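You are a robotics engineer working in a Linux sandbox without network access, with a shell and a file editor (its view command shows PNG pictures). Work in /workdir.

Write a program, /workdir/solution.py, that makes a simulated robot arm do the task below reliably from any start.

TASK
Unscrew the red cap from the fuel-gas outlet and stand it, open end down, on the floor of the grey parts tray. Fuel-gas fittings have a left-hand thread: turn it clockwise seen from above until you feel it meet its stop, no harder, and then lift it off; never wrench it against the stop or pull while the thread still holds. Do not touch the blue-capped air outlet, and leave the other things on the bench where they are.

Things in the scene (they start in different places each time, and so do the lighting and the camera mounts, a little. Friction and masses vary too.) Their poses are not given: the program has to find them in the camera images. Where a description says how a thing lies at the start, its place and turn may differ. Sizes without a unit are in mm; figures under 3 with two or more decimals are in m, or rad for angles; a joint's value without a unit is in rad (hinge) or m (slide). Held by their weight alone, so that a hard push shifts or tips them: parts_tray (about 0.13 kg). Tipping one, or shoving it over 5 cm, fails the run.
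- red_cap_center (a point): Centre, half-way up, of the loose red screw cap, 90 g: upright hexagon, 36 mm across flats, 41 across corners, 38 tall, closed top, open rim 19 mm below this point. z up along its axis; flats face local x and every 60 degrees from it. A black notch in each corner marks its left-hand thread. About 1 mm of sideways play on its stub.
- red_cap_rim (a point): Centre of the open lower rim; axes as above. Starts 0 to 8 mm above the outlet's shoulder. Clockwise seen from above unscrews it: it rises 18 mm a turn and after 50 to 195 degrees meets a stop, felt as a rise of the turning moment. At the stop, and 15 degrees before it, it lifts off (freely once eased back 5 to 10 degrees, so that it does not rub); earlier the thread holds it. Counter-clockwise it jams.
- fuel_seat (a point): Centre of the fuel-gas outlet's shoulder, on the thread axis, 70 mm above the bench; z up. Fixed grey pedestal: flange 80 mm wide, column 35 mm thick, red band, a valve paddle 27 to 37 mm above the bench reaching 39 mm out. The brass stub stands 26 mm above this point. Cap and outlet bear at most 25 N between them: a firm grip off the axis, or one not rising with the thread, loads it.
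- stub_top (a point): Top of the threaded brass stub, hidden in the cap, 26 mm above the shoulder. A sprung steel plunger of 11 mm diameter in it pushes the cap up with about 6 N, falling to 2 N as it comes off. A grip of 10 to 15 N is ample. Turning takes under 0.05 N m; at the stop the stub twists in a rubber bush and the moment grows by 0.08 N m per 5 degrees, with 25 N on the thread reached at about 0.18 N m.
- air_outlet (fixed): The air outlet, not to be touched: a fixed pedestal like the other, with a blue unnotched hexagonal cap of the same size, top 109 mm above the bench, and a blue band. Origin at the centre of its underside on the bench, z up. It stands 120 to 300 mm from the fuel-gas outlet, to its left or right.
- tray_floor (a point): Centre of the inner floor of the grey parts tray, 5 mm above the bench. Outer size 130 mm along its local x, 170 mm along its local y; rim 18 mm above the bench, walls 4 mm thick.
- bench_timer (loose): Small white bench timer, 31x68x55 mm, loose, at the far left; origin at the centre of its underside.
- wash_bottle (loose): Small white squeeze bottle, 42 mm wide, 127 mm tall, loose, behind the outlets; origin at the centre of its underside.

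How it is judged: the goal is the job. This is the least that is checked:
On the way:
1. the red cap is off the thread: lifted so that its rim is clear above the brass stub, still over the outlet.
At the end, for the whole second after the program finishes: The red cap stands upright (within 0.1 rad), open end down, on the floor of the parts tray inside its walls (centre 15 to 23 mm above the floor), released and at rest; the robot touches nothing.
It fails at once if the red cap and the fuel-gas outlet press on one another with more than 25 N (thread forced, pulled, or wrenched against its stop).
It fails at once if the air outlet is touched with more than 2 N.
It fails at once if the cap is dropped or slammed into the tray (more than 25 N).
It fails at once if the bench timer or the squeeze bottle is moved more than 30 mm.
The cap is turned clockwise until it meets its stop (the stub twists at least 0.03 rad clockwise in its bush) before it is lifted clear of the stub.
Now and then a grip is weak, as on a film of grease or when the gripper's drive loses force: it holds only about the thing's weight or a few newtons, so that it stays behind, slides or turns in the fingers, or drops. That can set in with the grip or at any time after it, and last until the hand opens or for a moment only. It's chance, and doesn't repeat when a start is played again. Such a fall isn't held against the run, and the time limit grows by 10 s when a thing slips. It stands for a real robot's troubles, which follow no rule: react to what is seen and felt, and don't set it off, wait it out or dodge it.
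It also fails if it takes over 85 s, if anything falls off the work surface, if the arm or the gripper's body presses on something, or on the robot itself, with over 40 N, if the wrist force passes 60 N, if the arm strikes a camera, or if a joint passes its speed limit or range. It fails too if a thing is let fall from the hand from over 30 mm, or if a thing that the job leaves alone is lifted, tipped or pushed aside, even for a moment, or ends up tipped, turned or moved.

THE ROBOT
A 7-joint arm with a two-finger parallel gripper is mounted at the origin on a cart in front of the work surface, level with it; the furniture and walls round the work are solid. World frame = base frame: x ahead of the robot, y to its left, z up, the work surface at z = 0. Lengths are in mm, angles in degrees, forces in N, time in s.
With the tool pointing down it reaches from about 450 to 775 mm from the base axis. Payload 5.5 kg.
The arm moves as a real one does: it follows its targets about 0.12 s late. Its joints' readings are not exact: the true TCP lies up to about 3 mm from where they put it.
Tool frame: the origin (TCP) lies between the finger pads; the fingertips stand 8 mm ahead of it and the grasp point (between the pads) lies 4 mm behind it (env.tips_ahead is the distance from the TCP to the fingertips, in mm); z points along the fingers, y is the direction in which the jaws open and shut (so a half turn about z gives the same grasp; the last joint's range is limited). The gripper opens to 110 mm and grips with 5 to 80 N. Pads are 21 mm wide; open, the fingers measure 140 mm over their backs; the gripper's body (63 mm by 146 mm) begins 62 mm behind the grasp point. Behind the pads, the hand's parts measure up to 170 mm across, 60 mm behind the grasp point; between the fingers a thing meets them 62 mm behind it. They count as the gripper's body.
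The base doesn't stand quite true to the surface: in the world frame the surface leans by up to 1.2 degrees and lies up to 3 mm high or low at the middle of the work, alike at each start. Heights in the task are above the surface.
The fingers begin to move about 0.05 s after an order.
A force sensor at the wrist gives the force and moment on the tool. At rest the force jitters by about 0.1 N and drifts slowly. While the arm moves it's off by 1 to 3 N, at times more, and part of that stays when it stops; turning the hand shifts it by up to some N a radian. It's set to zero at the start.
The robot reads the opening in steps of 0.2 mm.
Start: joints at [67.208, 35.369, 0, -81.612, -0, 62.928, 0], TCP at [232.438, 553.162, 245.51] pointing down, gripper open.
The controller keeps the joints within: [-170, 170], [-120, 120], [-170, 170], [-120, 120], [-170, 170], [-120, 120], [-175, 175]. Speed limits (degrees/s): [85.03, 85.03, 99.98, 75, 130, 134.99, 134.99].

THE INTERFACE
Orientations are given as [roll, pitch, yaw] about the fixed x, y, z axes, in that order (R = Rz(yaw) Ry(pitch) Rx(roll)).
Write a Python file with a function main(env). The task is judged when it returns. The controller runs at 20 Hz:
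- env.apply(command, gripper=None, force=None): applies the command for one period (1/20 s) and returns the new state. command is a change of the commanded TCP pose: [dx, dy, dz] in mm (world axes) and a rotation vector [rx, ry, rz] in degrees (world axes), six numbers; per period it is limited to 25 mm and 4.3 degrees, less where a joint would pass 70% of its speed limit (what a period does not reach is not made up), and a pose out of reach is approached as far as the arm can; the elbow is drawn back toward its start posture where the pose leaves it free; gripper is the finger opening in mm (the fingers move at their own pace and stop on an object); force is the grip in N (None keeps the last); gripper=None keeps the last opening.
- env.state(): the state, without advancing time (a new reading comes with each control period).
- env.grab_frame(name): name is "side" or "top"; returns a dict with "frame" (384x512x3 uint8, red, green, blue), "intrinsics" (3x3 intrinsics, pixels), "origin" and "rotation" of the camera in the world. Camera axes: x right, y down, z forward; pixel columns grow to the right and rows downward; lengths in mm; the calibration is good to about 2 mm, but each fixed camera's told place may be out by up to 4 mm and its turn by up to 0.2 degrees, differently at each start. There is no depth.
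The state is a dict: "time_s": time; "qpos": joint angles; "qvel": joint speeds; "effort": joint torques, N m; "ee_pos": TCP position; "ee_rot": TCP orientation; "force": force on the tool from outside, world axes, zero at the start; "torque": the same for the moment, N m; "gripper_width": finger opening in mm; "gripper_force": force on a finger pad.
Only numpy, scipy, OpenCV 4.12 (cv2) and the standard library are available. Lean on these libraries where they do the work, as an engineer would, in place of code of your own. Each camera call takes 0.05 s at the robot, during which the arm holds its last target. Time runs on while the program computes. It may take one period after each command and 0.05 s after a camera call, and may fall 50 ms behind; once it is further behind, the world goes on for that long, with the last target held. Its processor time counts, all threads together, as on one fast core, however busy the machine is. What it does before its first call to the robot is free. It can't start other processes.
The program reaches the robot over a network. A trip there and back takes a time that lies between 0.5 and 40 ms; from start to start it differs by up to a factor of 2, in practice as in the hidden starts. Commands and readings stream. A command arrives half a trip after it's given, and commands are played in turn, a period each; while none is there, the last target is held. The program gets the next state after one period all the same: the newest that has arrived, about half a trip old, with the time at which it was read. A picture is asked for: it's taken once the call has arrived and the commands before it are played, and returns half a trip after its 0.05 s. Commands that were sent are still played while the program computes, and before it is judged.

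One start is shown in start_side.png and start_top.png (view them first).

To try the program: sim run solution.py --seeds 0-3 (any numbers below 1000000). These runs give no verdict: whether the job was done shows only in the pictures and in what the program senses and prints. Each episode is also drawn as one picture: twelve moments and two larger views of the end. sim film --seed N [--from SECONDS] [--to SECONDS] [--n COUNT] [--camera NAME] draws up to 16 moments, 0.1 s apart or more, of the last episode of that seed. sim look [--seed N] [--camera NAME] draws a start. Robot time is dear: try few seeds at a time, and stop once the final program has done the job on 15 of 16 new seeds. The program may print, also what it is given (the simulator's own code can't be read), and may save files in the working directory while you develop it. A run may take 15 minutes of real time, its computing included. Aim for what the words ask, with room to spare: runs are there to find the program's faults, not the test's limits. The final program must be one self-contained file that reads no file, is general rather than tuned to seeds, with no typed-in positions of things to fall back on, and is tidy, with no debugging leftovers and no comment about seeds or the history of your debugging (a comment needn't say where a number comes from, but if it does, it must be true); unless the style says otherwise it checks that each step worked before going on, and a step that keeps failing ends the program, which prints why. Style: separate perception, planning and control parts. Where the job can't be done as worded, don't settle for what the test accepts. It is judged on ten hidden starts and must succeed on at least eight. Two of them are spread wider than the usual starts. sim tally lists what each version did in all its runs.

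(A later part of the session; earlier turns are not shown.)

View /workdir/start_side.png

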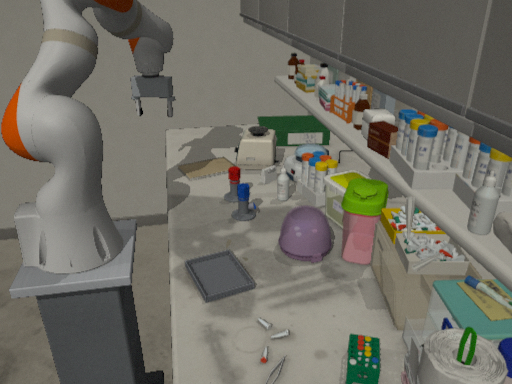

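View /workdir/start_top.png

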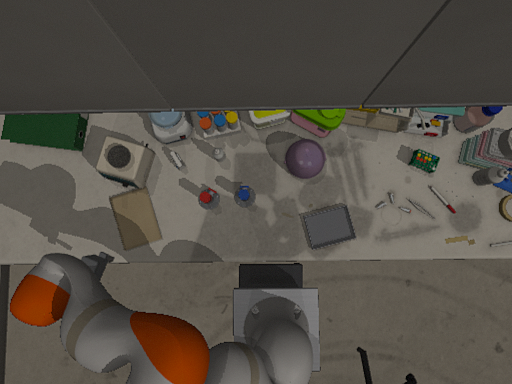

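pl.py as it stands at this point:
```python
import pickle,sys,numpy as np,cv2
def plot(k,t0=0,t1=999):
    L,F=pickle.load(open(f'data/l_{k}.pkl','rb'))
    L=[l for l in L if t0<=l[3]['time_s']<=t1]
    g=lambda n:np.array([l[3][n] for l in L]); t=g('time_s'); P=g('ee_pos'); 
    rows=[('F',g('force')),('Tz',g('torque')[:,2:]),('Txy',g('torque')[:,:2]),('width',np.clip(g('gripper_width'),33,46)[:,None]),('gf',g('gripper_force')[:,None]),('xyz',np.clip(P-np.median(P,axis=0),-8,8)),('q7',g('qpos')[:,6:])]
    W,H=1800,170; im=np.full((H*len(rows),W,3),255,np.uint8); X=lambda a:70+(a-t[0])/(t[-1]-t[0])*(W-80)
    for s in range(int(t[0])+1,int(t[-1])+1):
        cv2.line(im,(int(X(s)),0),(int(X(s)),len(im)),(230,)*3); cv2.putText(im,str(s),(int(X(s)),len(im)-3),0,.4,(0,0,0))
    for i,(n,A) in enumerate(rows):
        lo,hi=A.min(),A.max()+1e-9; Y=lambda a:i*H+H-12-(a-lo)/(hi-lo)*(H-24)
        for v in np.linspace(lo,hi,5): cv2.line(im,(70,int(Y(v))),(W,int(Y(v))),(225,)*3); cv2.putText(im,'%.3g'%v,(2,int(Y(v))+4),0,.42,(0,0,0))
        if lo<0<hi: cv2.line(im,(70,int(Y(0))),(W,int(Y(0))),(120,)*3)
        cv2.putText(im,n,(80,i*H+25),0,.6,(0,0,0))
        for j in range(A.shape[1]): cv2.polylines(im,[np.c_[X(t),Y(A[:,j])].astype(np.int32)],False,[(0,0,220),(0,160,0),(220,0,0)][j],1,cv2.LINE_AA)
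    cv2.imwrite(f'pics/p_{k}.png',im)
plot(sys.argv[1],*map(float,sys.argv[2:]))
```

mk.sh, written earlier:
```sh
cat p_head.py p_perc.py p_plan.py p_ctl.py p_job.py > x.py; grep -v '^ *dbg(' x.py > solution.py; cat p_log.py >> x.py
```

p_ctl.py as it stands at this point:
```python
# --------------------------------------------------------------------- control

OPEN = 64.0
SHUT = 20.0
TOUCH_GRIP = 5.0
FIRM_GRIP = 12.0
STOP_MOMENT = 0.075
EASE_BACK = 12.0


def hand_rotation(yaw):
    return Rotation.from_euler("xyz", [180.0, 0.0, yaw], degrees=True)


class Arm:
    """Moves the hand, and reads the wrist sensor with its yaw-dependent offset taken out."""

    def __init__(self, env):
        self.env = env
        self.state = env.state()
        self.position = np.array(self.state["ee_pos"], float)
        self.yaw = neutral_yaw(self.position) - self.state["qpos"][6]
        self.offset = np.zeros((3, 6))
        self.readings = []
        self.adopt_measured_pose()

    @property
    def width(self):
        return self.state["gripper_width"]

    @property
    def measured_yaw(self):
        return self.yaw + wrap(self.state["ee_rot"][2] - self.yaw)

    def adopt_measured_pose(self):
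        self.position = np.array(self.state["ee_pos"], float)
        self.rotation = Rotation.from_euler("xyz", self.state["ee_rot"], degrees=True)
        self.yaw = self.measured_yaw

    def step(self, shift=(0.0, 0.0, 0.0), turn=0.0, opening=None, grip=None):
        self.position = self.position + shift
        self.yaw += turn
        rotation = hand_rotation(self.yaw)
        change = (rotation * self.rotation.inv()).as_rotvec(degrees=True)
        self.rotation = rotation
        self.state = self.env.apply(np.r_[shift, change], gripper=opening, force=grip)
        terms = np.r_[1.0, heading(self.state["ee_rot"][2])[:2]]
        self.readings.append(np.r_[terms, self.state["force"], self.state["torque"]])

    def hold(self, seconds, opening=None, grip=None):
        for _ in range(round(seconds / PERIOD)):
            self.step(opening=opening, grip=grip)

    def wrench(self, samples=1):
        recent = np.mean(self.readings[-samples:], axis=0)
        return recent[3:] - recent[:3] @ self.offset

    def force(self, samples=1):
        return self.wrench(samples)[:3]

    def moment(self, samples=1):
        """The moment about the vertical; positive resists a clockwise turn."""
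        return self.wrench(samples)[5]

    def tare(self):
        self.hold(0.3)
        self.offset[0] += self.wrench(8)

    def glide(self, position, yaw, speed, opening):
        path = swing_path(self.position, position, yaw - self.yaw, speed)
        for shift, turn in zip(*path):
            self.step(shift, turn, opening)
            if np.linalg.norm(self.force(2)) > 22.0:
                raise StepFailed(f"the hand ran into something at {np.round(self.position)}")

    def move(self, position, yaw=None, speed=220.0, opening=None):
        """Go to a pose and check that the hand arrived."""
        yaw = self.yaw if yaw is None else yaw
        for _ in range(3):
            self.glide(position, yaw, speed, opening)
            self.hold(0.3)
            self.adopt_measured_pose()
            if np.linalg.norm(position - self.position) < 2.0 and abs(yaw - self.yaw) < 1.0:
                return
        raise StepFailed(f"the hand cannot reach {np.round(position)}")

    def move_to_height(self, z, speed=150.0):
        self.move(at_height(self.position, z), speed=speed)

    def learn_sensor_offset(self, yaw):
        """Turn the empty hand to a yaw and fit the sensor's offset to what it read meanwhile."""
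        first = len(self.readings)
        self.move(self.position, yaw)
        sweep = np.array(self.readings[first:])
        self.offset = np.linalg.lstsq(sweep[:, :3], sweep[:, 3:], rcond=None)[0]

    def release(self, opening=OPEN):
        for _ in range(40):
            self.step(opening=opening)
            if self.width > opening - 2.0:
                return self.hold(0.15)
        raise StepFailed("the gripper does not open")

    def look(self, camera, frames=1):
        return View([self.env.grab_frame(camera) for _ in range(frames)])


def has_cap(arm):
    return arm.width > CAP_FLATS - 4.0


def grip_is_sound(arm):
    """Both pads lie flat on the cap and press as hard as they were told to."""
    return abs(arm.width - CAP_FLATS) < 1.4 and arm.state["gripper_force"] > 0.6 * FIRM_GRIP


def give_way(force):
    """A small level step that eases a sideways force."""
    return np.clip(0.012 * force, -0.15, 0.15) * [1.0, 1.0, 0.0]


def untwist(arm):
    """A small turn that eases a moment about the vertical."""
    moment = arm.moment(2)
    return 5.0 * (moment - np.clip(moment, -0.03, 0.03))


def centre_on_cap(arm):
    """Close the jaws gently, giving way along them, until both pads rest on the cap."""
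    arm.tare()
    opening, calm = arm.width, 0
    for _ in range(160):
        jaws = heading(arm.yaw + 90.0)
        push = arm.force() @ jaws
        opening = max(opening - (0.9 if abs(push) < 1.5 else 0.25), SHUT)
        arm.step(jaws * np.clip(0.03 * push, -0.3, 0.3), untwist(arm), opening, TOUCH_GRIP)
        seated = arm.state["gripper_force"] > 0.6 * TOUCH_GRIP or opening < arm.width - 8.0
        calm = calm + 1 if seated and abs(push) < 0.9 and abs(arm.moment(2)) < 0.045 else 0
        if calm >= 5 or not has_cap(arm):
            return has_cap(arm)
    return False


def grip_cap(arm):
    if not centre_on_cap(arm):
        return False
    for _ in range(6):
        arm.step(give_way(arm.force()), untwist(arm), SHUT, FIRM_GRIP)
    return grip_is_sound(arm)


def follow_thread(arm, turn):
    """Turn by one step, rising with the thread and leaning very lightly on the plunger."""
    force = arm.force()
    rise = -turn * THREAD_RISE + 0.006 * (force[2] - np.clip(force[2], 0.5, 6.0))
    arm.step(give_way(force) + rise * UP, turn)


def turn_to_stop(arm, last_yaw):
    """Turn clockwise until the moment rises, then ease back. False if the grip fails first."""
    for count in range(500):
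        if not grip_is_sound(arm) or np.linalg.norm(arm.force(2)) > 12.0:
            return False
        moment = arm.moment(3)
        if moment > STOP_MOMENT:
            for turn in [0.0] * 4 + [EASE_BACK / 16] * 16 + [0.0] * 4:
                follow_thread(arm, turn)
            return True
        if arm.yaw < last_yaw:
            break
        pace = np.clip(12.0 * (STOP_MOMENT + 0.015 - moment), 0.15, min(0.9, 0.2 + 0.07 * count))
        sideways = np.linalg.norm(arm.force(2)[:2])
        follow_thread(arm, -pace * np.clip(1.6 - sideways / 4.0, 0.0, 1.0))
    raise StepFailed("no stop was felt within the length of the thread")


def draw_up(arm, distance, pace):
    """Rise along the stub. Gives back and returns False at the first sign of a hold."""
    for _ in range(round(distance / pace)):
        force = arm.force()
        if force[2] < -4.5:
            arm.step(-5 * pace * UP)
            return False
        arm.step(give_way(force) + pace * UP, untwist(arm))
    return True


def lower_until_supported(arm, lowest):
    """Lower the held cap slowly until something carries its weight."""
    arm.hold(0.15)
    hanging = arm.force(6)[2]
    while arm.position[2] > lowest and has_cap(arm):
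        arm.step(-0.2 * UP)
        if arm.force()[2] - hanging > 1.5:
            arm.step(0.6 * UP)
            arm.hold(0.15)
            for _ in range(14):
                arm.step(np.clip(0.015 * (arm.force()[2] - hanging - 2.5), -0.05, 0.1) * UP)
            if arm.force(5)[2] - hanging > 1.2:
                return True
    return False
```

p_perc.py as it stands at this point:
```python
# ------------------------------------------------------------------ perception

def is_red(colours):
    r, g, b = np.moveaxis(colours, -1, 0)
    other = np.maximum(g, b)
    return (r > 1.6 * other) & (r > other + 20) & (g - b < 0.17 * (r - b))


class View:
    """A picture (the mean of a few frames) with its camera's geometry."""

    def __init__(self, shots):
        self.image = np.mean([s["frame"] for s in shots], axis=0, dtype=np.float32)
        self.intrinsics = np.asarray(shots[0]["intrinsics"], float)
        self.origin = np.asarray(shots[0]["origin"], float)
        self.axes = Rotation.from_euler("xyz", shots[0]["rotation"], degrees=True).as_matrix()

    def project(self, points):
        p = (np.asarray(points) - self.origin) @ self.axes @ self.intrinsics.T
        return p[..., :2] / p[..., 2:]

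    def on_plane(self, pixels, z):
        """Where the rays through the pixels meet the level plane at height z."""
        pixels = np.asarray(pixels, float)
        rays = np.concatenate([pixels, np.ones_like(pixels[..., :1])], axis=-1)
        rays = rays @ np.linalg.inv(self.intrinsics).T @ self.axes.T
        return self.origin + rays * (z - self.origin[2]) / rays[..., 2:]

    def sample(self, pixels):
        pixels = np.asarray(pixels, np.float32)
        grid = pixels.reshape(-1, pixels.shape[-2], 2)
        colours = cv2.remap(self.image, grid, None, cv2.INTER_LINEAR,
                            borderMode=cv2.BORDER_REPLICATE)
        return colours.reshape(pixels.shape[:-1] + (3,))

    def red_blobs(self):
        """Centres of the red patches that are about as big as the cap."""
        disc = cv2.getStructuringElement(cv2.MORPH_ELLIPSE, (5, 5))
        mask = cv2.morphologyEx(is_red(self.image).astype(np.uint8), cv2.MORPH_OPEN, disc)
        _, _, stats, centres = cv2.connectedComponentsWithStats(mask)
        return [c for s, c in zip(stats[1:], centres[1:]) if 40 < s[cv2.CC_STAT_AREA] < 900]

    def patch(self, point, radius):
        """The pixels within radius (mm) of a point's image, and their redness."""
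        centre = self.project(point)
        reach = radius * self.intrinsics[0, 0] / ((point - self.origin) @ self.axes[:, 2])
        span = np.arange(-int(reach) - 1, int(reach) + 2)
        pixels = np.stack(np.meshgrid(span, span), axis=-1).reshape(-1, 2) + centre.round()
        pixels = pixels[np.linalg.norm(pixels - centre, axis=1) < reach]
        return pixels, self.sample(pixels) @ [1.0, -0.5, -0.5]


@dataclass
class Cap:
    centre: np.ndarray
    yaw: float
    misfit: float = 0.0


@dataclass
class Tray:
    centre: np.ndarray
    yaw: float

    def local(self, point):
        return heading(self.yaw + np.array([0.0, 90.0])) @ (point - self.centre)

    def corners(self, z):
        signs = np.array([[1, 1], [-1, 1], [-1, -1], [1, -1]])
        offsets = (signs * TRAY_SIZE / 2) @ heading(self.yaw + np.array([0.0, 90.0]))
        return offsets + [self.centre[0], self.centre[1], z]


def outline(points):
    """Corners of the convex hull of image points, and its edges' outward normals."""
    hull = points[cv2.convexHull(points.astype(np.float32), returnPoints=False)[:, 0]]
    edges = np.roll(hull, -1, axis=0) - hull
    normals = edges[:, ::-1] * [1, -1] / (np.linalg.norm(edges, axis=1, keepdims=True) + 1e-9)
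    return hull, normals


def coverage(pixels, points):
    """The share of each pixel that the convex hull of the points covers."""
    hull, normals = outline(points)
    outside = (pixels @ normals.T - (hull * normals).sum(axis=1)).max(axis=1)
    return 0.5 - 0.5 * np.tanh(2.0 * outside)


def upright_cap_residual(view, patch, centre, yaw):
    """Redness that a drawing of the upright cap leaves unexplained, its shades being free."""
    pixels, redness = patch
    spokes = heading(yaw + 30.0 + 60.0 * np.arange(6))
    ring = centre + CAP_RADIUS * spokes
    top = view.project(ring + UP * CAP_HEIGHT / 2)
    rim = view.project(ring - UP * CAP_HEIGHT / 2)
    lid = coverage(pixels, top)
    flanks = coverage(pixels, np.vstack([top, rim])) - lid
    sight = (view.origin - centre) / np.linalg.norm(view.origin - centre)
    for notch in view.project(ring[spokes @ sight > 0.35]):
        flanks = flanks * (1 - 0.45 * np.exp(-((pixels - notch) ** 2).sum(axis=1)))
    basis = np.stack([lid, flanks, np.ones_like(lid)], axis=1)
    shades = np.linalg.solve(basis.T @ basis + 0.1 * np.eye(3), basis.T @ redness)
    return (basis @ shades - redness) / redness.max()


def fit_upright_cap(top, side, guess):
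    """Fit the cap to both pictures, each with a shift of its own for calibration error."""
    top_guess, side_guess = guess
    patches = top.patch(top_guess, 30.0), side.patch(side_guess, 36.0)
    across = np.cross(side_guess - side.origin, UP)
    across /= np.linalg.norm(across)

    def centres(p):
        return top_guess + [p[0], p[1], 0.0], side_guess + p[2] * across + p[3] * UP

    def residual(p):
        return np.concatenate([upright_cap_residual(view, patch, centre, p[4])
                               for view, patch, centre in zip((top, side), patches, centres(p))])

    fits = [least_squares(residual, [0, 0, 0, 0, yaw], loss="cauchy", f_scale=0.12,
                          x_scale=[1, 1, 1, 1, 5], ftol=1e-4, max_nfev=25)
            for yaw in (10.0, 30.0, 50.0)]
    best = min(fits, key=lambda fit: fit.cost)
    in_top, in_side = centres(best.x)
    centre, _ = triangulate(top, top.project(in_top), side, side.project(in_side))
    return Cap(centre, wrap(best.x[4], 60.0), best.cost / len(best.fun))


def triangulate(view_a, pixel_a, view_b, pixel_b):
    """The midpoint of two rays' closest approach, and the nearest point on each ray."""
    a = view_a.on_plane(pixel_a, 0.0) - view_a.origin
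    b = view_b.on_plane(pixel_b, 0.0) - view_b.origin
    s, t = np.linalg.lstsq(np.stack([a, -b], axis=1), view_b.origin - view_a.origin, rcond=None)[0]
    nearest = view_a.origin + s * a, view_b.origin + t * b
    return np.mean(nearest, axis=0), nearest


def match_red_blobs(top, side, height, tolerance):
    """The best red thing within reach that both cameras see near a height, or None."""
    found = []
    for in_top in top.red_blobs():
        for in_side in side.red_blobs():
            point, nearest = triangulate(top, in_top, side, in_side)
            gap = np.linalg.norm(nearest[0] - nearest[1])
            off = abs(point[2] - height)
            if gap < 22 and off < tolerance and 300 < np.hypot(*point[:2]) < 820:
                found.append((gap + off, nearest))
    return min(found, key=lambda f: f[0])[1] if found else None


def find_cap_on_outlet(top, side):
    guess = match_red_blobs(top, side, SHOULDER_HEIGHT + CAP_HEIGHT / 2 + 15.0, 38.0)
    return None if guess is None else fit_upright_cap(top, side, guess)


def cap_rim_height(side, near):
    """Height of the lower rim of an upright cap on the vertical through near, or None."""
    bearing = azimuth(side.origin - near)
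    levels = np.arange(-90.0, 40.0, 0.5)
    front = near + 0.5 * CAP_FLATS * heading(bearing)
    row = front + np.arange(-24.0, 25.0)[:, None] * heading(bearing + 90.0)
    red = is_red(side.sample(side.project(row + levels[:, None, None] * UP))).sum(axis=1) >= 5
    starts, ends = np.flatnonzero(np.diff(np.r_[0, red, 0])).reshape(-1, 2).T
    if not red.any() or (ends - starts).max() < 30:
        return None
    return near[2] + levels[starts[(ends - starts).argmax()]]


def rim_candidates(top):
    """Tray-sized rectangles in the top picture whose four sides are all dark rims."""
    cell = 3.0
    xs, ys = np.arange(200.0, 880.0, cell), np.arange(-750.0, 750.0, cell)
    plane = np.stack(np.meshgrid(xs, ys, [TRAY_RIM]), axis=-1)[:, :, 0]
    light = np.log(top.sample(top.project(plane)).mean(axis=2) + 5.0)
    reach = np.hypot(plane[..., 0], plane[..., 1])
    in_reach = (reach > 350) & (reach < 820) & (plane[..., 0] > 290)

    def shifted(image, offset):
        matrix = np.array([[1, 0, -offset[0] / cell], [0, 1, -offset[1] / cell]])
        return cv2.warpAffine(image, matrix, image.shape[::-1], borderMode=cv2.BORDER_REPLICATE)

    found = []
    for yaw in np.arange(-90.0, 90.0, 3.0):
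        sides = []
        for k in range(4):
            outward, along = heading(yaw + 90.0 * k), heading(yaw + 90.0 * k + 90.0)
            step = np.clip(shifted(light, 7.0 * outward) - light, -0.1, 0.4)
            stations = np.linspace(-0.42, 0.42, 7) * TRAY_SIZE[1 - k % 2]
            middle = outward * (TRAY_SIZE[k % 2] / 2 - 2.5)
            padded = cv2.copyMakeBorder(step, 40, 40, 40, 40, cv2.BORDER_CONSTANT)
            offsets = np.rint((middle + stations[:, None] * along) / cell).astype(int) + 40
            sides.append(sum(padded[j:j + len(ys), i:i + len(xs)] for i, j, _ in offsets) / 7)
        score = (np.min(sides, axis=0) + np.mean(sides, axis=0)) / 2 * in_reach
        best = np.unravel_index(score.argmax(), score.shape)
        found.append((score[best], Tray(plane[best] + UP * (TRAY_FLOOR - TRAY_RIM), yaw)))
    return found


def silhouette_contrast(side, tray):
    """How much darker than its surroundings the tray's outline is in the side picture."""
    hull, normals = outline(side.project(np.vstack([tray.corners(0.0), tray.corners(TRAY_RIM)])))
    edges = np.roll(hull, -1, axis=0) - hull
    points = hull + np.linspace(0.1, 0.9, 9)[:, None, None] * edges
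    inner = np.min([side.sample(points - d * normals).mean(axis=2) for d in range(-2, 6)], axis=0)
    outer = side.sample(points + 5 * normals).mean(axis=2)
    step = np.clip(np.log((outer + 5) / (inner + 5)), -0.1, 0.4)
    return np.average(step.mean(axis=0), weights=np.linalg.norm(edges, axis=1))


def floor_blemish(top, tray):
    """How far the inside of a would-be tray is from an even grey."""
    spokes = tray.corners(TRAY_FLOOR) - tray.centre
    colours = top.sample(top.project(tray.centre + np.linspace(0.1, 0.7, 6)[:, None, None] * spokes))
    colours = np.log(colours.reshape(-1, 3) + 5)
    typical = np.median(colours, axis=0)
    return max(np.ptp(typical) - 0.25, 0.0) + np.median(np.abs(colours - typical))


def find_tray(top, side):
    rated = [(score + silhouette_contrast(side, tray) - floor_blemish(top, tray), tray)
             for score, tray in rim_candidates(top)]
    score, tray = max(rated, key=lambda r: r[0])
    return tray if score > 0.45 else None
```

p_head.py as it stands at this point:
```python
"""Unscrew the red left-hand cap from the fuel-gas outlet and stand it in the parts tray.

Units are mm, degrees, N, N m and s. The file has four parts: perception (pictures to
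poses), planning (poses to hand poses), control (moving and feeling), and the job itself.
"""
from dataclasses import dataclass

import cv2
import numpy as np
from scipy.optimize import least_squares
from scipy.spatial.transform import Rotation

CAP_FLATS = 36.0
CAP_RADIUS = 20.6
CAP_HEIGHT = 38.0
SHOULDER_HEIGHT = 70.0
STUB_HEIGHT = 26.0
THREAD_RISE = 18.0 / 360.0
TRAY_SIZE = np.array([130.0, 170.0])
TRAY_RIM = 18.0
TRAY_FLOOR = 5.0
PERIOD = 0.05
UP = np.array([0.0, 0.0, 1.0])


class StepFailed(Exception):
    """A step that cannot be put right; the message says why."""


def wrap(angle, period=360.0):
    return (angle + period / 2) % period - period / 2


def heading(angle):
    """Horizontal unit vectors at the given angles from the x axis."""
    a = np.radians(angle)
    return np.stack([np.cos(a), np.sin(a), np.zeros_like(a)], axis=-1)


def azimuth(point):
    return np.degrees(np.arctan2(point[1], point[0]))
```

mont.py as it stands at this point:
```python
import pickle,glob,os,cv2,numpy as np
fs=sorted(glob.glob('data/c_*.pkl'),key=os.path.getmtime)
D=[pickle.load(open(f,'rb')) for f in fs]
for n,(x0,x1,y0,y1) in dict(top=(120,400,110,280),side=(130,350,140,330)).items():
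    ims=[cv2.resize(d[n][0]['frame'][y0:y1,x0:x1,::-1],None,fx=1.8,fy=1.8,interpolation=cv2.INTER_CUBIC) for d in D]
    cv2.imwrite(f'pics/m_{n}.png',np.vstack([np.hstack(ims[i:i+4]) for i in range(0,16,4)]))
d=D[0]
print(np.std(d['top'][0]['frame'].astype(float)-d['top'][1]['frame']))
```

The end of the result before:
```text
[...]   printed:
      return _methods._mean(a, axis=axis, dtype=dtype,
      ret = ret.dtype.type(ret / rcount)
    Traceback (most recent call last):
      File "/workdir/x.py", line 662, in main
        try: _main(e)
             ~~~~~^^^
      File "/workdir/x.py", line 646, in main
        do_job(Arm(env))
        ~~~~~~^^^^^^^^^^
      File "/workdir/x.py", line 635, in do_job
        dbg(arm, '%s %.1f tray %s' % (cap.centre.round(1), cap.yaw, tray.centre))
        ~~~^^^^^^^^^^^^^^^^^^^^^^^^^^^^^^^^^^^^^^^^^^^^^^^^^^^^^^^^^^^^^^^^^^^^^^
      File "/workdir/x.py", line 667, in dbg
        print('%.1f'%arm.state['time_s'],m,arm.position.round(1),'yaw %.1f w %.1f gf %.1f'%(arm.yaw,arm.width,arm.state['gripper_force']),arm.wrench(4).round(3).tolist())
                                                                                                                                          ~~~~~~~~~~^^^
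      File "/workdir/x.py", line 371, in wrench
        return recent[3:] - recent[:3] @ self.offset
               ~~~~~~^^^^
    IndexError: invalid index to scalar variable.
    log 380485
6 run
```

```bash
cd /workdir; python3 - <<'E'
s=open('p_ctl.py').read()
s=s.replace("""        self.readings = []
        self.adopt_measured_pose()
""","""        self.readings = []
        self.adopt_measured_pose()
        self.step()
""")
open('p_ctl.py','w').write(s)
E
grep -c "self.step()" p_ctl.py; sh mk.sh; sim run x.py --seeds 11-14 | cut -c1-200 | head -90
```

```text
1
seed 11: ran (52.14 s, 0.29 s of it while the program computed)
  peaks (forces smoothed over 0.04 s; joint_speed as a share of its limit): {'wrist_N': 8.64, 'joint_speed': 0.5}
  printed:
    0.0 [536.9 172.2  97.2] -3.5 tray [ 329. -276.    5.] [232.4 553.2 245.5] yaw -112.8 w 110.6 gf 0.0 [-0.178, 0.08, 0.071, 0.007, -0.013, 0.003]
    12.9 touch [541.4 171.9  97.2] yaw -93.5 w 36.1 gf 5.0 [-0.302, -0.24, 1.295, -0.08, 0.024, -0.004]
    18.2 grip [542.8 174.   97.2] yaw -33.5 w 36.1 gf 12.0 [0.27, -0.257, -0.493, -0.003, -0.035, -0.008]
    29.5 turn True 120.0 [542.2 176.  102.1] yaw -141.5 w 36.1 gf 12.0 [-0.291, 0.054, 0.985, -0.029, 0.054, -0.002]
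    29.6 overhang 18.5 [542.2 176.  102.1] yaw -141.5 w 36.1 gf 12.0 [-0.355, -0.145, 1.327, -0.038, 0.05, -0.004]
    32.0 overhang 18.5 [542.2 176.1 113.1] yaw -141.5 w 36.1 gf 12.0 [0.135, 0.184, -0.837, -0.004, -0.006, -0.003]
    33.9 overhang 19.5 [542.2 176.1 145.1] yaw -141.5 w 36.1 gf 12.0 [-0.135, 0.04, -0.907, -0.003, -0.002, -0.002]
    39.5 overhang 19.0 [ 344.3 -288.9   63. ] yaw -174.0 w 36.1 gf 12.0 [0.05, 0.207, -0.545, -0.007, -0.005, -0.006]
    45.2 down [ 344.3 -288.9   22.3] yaw -174.0 w 36.1 gf 12.0 [-1.068, -0.219, 2.036, -0.027, 0.213, 0.017]
    The cap stands in the tray.
    log 382456
seed 12: ran (89.01 s, 0.37 s of it while the program computed)
  peaks (forces smoothed over 0.04 s; joint_speed as a share of its limit): {'wrist_N': 4.62, 'joint_speed': 0.48}
  printed:
    0.0 [420.2 -15.5  92.3] 10.7 tray [ 491. -267.    5.] [232.4 553.2 245.5] yaw -112.8 w 110.6 gf 0.0 [0.125, -0.038, -0.156, 0.007, 0.006, 0.0]
    13.4 touch [422.  -17.7  92.3] yaw -139.3 w 36.1 gf 5.0 [0.744, 0.225, 1.519, -0.04, -0.171, -0.006]
    18.2 grip [423.  -17.6  92.3] yaw -79.3 w 36.1 gf 12.0 [0.143, -0.845, 1.833, -0.165, -0.043, -0.004]
    23.6 turn True 66.2 [423.6 -17.4  94.9] yaw -133.5 w 36.1 gf 12.0 [0.22, -0.079, 1.041, -0.027, 0.021, 0.001]
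    23.8 overhang 15.5 [423.6 -17.4  94.9] yaw -133.5 w 36.1 gf 12.0 [0.118, -0.027, 1.008, -0.03, 0.035, -0.002]
    26.1 overhang 15.0 [423.7 -17.3 105.9] yaw -133.5 w 36.1 gf 12.0 [0.252, 0.222, -0.885, -0.004, -0.002, 0.0]
    28.0 overhang 16.0 [423.8 -17.3 137.9] yaw -133.5 w 36.1 gf 12.0 [-0.122, -0.027, -0.798, 0.005, 0.005, 0.001]
    32.7 overhang 13.0 [ 491. -267.   63.] yaw -183.0 w 36.1 gf 12.0 [0.415, -0.169, -0.801, 0.006, 0.006, 0.002]
    81.8 down [ 491.  -267.    10.2] yaw -183.0 w 36.1 gf 12.0 [-0.001, 0.182, 1.189, 0.067, 0.062, 0.011]
    The cap stands in the tray.
    log 386473
seed 13: ran (44.88 s, 0.28 s of it while the program computed)
  peaks (forces smoothed over 0.04 s; joint_speed as a share of its limit): {'wrist_N': 9.09, 'joint_speed': 0.48}
  printed:
    0.0 [460.3 148.3  97.3] 23.9 tray [ 452. -234.    5.] [232.4 553.2 245.5] yaw -112.8 w 110.6 gf 0.0 [0.196, 0.142, 0.025, 0.005, -0.003, 0.003]
    11.7 touch [460.7 148.1  97.4] yaw -126.1 w 36.1 gf 5.0 [-0.166, 0.172, -0.047, -0.018, 0.016, -0.006]
    16.4 grip [461.1 148.2  97.4] yaw -66.1 w 36.1 gf 12.0 [-0.129, -0.31, -0.718, -0.073, 0.03, -0.007]
    22.1 turn True 74.1 [461.3 148.6  99.9] yaw -128.2 w 36.1 gf 12.0 [0.173, -0.197, 0.777, -0.004, -0.022, -0.006]
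    22.2 overhang 18.0 [461.3 148.6  99.9] yaw -128.2 w 36.1 gf 12.0 [0.234, -0.374, 0.708, 0.0, -0.012, -0.008]
    24.6 overhang 16.5 [461.3 148.5 110.9] yaw -128.2 w 36.1 gf 12.0 [-0.111, -0.389, -1.297, -0.011, -0.002, -0.012]
    26.4 overhang 18.5 [461.2 148.4 142.9] yaw -128.2 w 36.1 gf 12.0 [-0.195, -0.168, -1.174, -0.004, 0.006, -0.015]
    31.6 overhang 18.0 [ 452. -234.   63.] yaw -180.0 w 36.1 gf 12.0 [-0.084, -0.652, -1.471, -0.016, -0.001, -0.01]
    38.0 down [ 452.  -234.    19.3] yaw -180.0 w 36.1 gf 12.0 [-0.594, -0.171, 1.086, 0.051, 0.081, -0.001]
    The cap stands in the tray.
    log 404325
seed 14: ran (31.62 s, 0.32 s of it while the program computed)
  peaks (forces smoothed over 0.04 s; joint_speed as a share of its limit): {'wrist_N': 4.18, 'joint_speed': 0.49}
  printed:
    0.0 [589.7 170.5  86. ] -27.7 tray [ 431. -204.    5.] [232.4 553.2 245.5] yaw -112.8 w 110.6 gf 0.0 [0.05, 0.081, -0.125, 0.002, 0.002, 0.002]
    12.6 touch [592.8 168.9  86. ] yaw -117.7 w 38.0 gf 4.9 [-0.101, 0.68, 0.57, 0.136, 0.041, -0.006]
    17.9 grip [590.1 167.1  86. ] yaw -57.8 w 38.2 gf 12.0 [0.489, -0.24, -0.631, -0.056, -0.059, -0.013]
    20.8 bad grip [591.1 165.6  86. ] yaw -57.8 w 38.5 gf 12.0 [0.024, -0.008, 0.028, -0.007, -0.013, -0.004]
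    23.8 bad grip [591.  165.6  86. ] yaw -57.8 w 38.5 gf 12.0 [0.281, -0.005, -0.188, 0.007, -0.036, -0.004]
    27.0 bad grip [591.1 165.6  86. ] yaw -77.8 w 38.2 gf 12.0 [0.016, 0.108, 0.079, 0.052, 0.002, -0.004]
    30.3 bad grip [591.  165.6  86. ] yaw -37.8 w 40.7 gf 12.0 [0.018, -0.11, 0.134, -0.0, 0.003, -0.0]
    Stopped: the fingers get no sound grip on the cap's flats.
    log 380485
seed 11 drawn, picture: /workdir/pics/film_32_11.png
seed 12 drawn, picture: /workdir/pics/film_32_12.png
seed 13 drawn, picture: /workdir/pics/film_32_13.png
seed 14 drawn, picture: /workdir/pics/film_32_14.png
4 run
```

```bash
cd /workdir; python3 pl.py 380485 9; python3 pl.py 386473 31 50; python3 pl.py 382456 9 33; sim film --seed 14 --from 12 --to 31 --n 6 --camera side
```

View /workdir/pics/p_380485.png

View /workdir/pics/p_386473.png

View /workdir/pics/film_32_12.png

```text
picture: /workdir/pics/part_0_14.png
```

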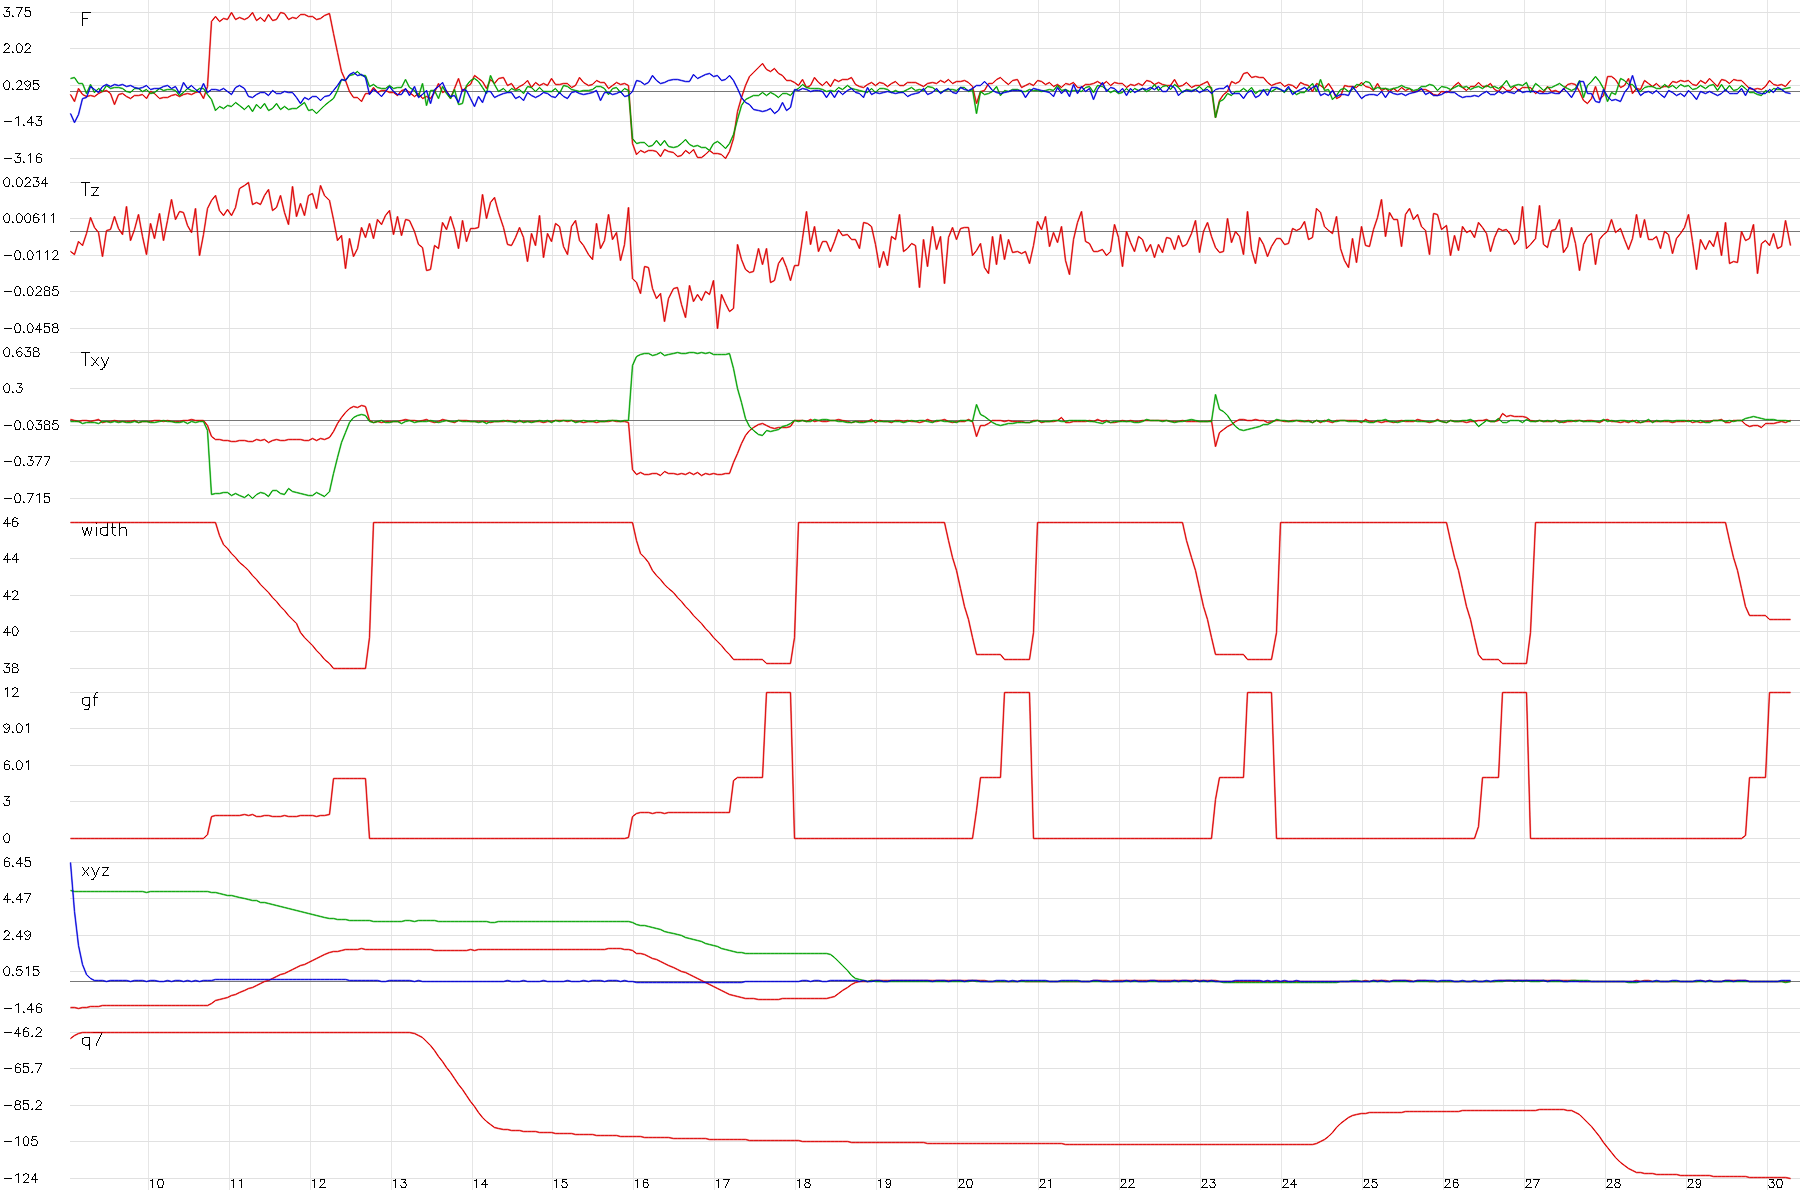

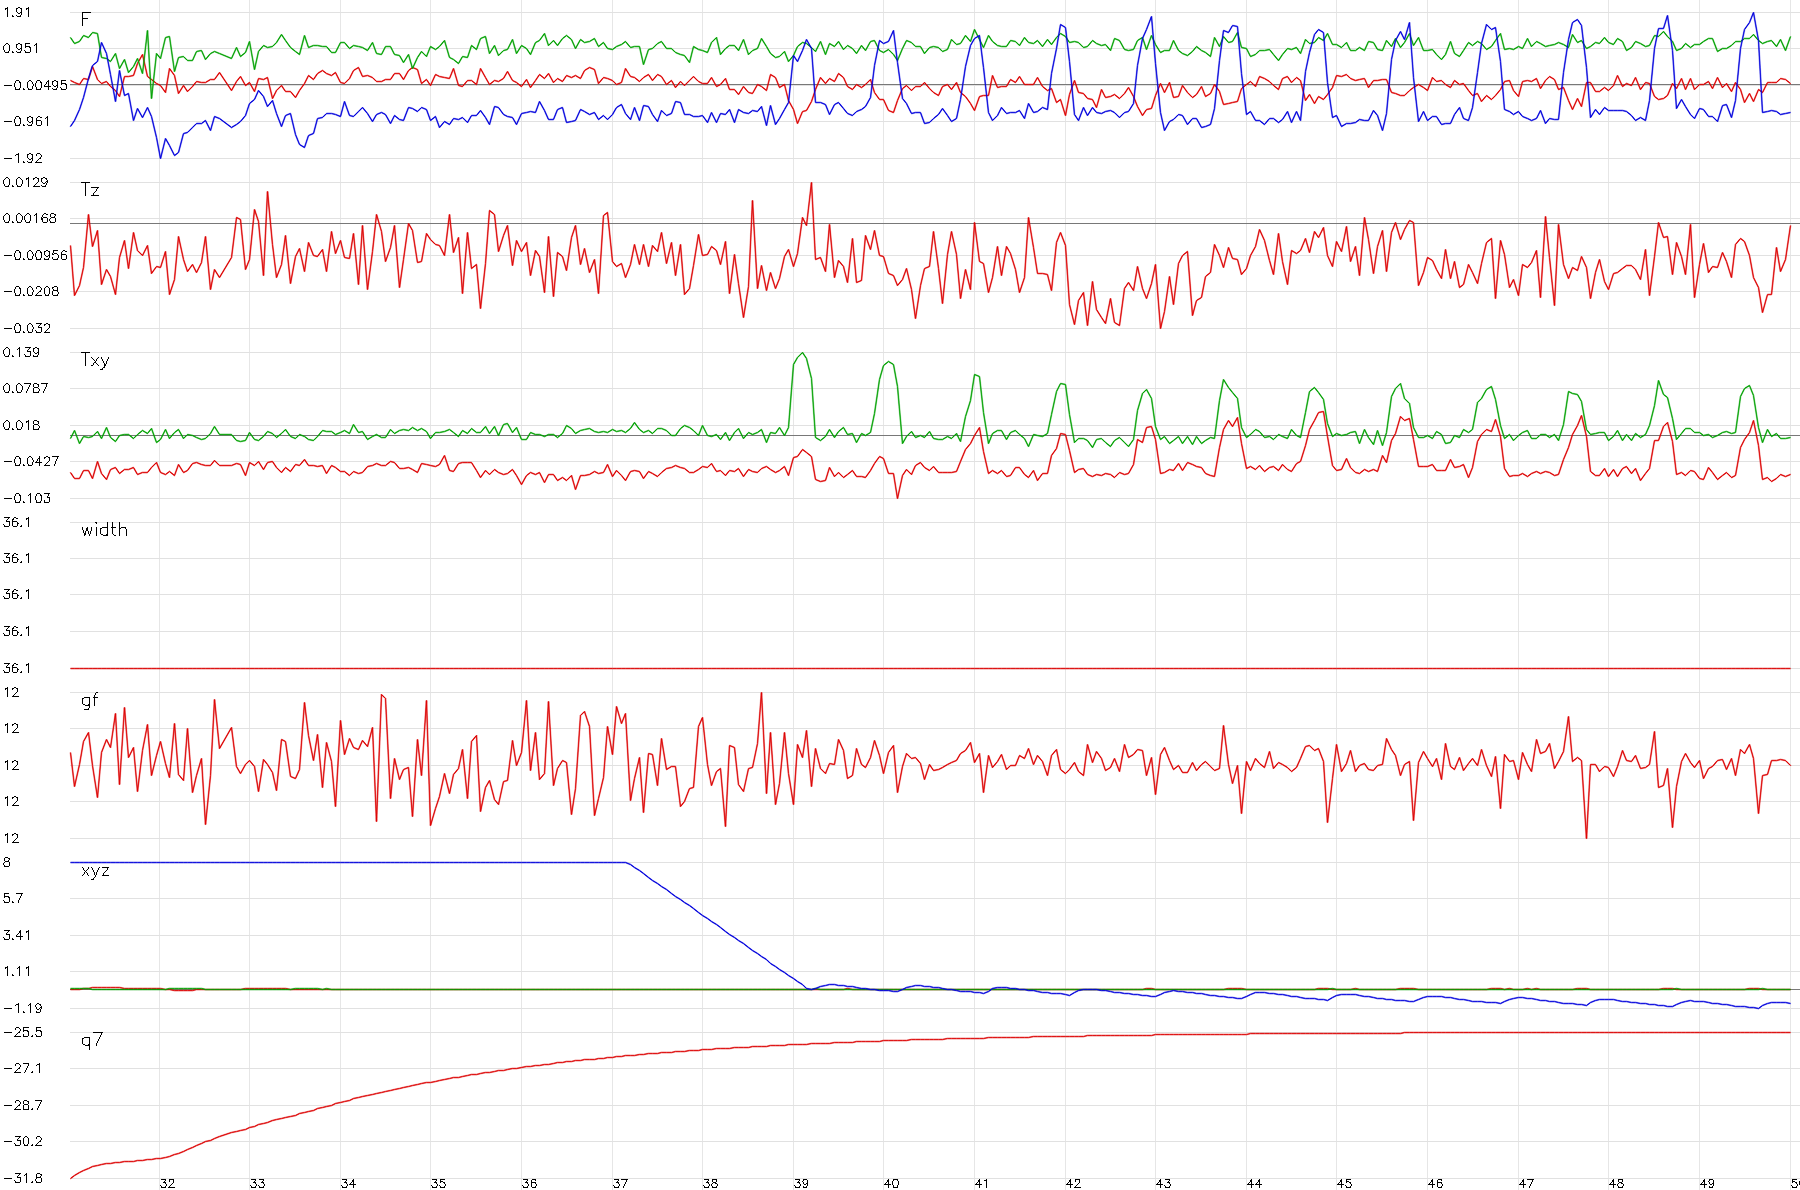

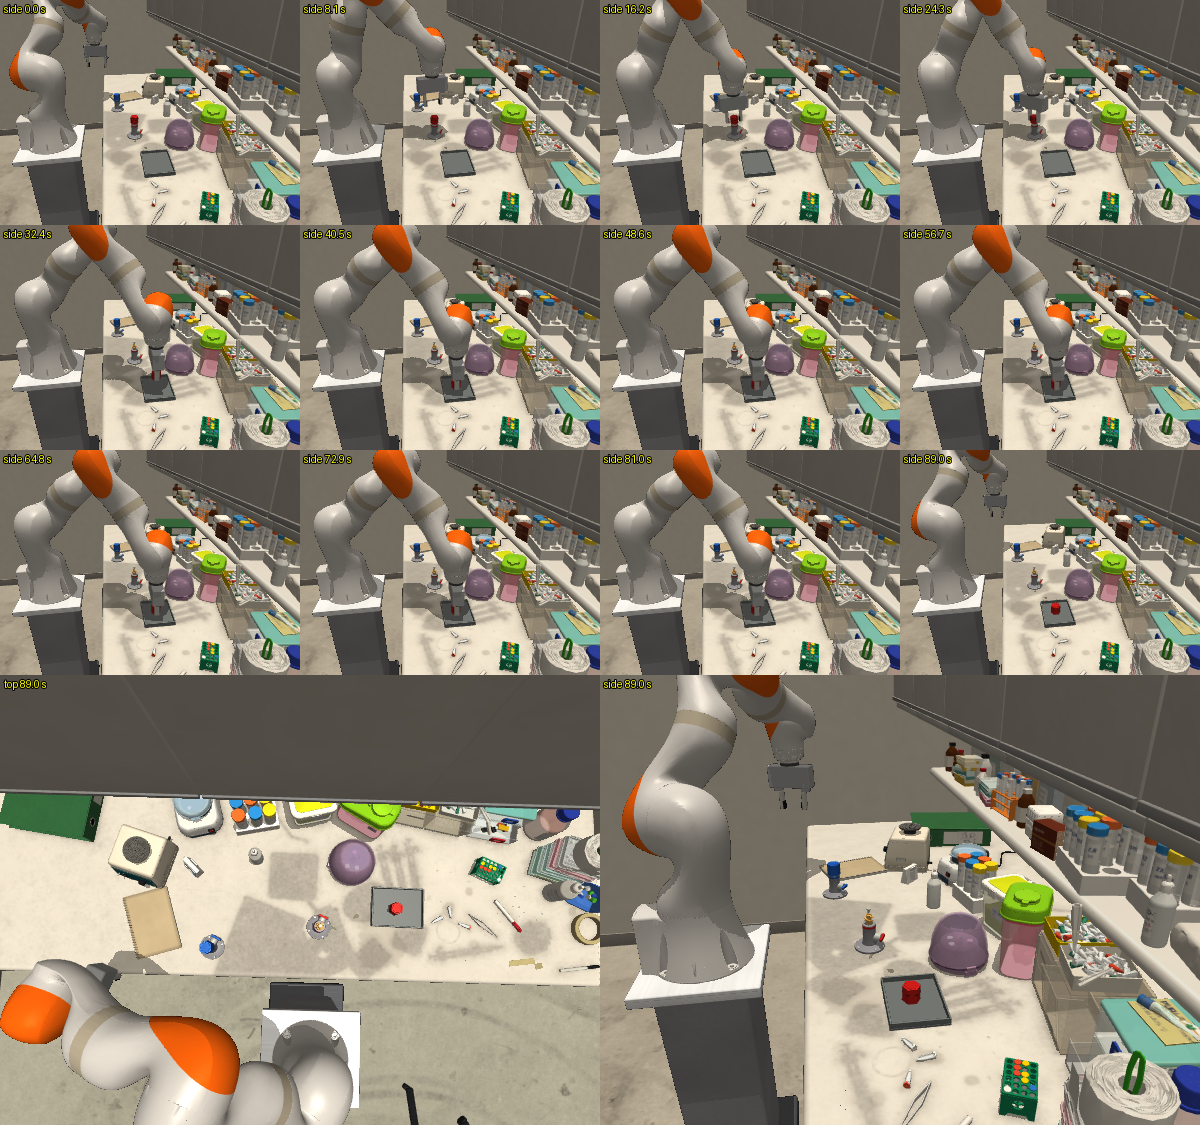

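```bash
cd /workdir; python3 - <<'E'
s=open('p_perc.py').read()
a=s.index('def upright_cap_residual'); b=s.index('def triangulate')
s=s[:a]+'''def cap_axes(yaw, tip):
    """The cap's frame; tip is 0 upright, 90 on a flat with its top toward yaw, 180 inverted."""
    return Rotation.from_euler("yz", [tip, yaw], degrees=True).as_matrix()


def cap_residual(view, patch, centre, axes):
    """Redness that a drawing of the cap leaves unexplained, its shades being free."""
    pixels, redness = patch
    sight = (view.origin - centre) / np.linalg.norm(view.origin - centre)
    spokes = heading(30.0 + 60.0 * np.arange(6)) @ axes.T
    sees_top = axes[:, 2] @ sight > 0
    to_end = axes[:, 2] * (CAP_HEIGHT / 2 if sees_top else -CAP_HEIGHT / 2)
    ring = centre + CAP_RADIUS * spokes
    near, far = view.project(ring + to_end), view.project(ring - to_end)
    body, end = coverage(pixels, np.vstack([near, far])), coverage(pixels, near)
    notches = view.project(ring[spokes @ sight > 0.35])
    spots = np.exp(-1.5 * ((pixels[:, None] - notches) ** 2).sum(axis=2)).sum(axis=1)
    layers = [(np.ones_like(body), 0.0), (body, 0.0), (end, 0.3), (spots, 0.3)]
    for k in range(6):
        if (spokes[k] + spokes[k - 1]) @ sight > 0.4:
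            flank = np.array([near[k], near[k - 1], far[k], far[k - 1]])
            layers.append((coverage(pixels, flank), 15.0))
    if not sees_top:
        bore = centre + to_end + BORE_RADIUS * heading(30.0 * np.arange(12)) @ axes.T
        layers.append((coverage(pixels, view.project(bore)), 0.3))
    basis, damping = map(np.array, zip(*layers))
    shades = np.linalg.solve(basis @ basis.T + np.diag(damping + 1e-3), basis @ redness)
    return (shades @ basis - redness) / redness.max()


def fit_cap(top, side, guess, tip):
    """Fit the cap to both pictures, each with a shift of its own for calibration error."""
    views = top, side
    patches = [view.patch(point, 35.0) for view, point in zip(views, guess)]

    def centres(p):
        return [point + view.axes[:, :2] @ shift
                for view, point, shift in zip(views, guess, (p[:2], p[2:4]))]

    def residual(p):
        axes = cap_axes(p[4], tip)
        return np.concatenate([cap_residual(view, patch, centre, axes)
                               for view, patch, centre in zip(views, patches, centres(p))])

    starts = np.arange(10.0, 360.0, 45.0) if tip == LYING else np.arange(10.0, 60.0, 15.0)
    fits = [least_squares(residual, [0, 0, 0, 0, yaw], loss="cauchy", f_scale=0.1,
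                          x_scale=[1, 1, 1, 1, 5], ftol=1e-4, max_nfev=25) for yaw in starts]
    best = min(fits, key=lambda fit: fit.cost)
    in_top, in_side = centres(best.x)
    centre, _ = triangulate(top, top.project(in_top), side, side.project(in_side))
    return Cap(centre, best.x[4], tip, best.cost)


'''+s[b:]
s=s.replace('fit_upright_cap(top, side, guess)','fit_cap(top, side, guess, UPRIGHT)').replace('    misfit: float = 0.0','    tip: float\n    misfit: float')
open('p_perc.py','w').write(s)
s=open('p_head.py').read()
s=s.replace('CAP_HEIGHT = 38.0','CAP_HEIGHT = 38.0\nBORE_RADIUS = 14.0\nUPRIGHT, LYING, INVERTED = 0.0, 90.0, 180.0')
open('p_head.py','w').write(s)
E
cat > tp2.py <<'E'
exec(open('p_head.py').read()+open('p_perc.py').read())
import pickle,glob,os,time
fs=sorted(glob.glob('data/c_*.pkl'),key=os.path.getmtime)
for i,f in enumerate(fs):
  d=pickle.load(open(f,'rb')); top,side=View(d['top']),View(d['side']); o=''
  for CAP_RADIUS in (20.6,21.2):
    t=time.process_time(); c=find_cap_on_outlet(top,side); t1=time.process_time()
    g=match_red_blobs(top,side,100,38); ys=[]
    for v,gg in((top,g[0]),(side,g[1])):
        pa=v.patch(gg,35)
        ff=min([least_squares(lambda p:cap_residual(v,pa,gg+v.axes[:,:2]@p[:2],cap_axes(p[2],0)),[0,0,y],loss='cauchy',f_scale=.1) for y in(10,25,40,55)],key=lambda f:f.cost); ys.append(wrap(ff.x[2],60))
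    o+=' | %6.1f top %6.1f side %6.1f mis %.2f'%(wrap(c.yaw,60),*ys,c.misfit)
  print(i,c.centre.round(1),o,'%.2f'%(t1-t))
E
python3 tp2.py
```

```text
0 [472.3 155.2  91.7]  |   23.4 top   23.0 side   27.3 mis 1.17 |   23.6 top   22.8 side   -4.5 mis 1.25 0.13
1 [582.8  66.1  87.7]  |   14.4 top   15.0 side   15.0 mis 1.48 |   14.2 top   13.6 side   26.0 mis 1.58 0.14
2 [508.6 328.6 101.2]  |  -28.9 top  -29.1 side  -28.0 mis 1.08 |   29.8 top   29.6 side  -28.7 mis 1.17 0.12
3 [499.7  25.3  90.4]  |    2.4 top    3.9 side   -5.0 mis 1.41 |    2.7 top    4.0 side   -8.3 mis 1.53 0.10
4 [493.9 -63.1  92.8]  |  -10.7 top  -12.1 side   -9.7 mis 1.45 |   -9.7 top  -11.5 side   -9.7 mis 1.61 0.14
5 [457.2 269.4  96.1]  |   29.3 top   29.3 side   29.2 mis 0.98 |   28.7 top   28.8 side   28.4 mis 1.09 0.13
6 [438.1 283.8  99.1]  |  -23.4 top  -23.8 side  -19.9 mis 1.31 |  -23.0 top  -23.1 side   -6.2 mis 1.38 0.15
7 [470.4  89.2  94.7]  |   16.8 top   18.4 side   14.0 mis 1.21 |   15.6 top   19.2 side   11.1 mis 1.26 0.12
8 [499.9 164.2  89.3]  |   19.6 top   20.3 side   16.5 mis 1.47 |   20.6 top   20.4 side   28.9 mis 1.55 0.12
9 [404.5 218.2  95.6]  |  -11.3 top  -10.9 side  -20.2 mis 1.51 |  -12.2 top  -13.4 side  -19.7 mis 1.54 0.10
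10 [572.5 151.4  96.6]  |   -5.9 top   -4.6 side   -6.7 mis 1.38 |   -8.5 top   -4.6 side  -10.9 mis 1.48 0.11
11 [536.8 172.   97.1]  |   -3.4 top   -2.9 side   -8.2 mis 1.43 |   -4.4 top   -3.2 side   -9.5 mis 1.58 0.10
12 [419.9 -15.2  92.1]  |   11.6 top   12.6 side   10.2 mis 1.23 |   11.1 top   12.0 side   -2.6 mis 1.35 0.16
13 [460.1 147.8  97.5]  |   23.0 top   23.0 side    9.6 mis 1.19 |   23.4 top   23.3 side    0.5 mis 1.29 0.16
14 [589.5 169.6  86. ]  |   23.9 top   27.2 side   21.0 mis 1.32 |   22.0 top   28.0 side   20.2 mis 1.41 0.12
15 [574.6 236.8  90.8]  |  -12.4 top  -13.8 side  -10.6 mis 1.08 |  -10.6 top  -14.5 side  -10.6 mis 1.17 0.12
```

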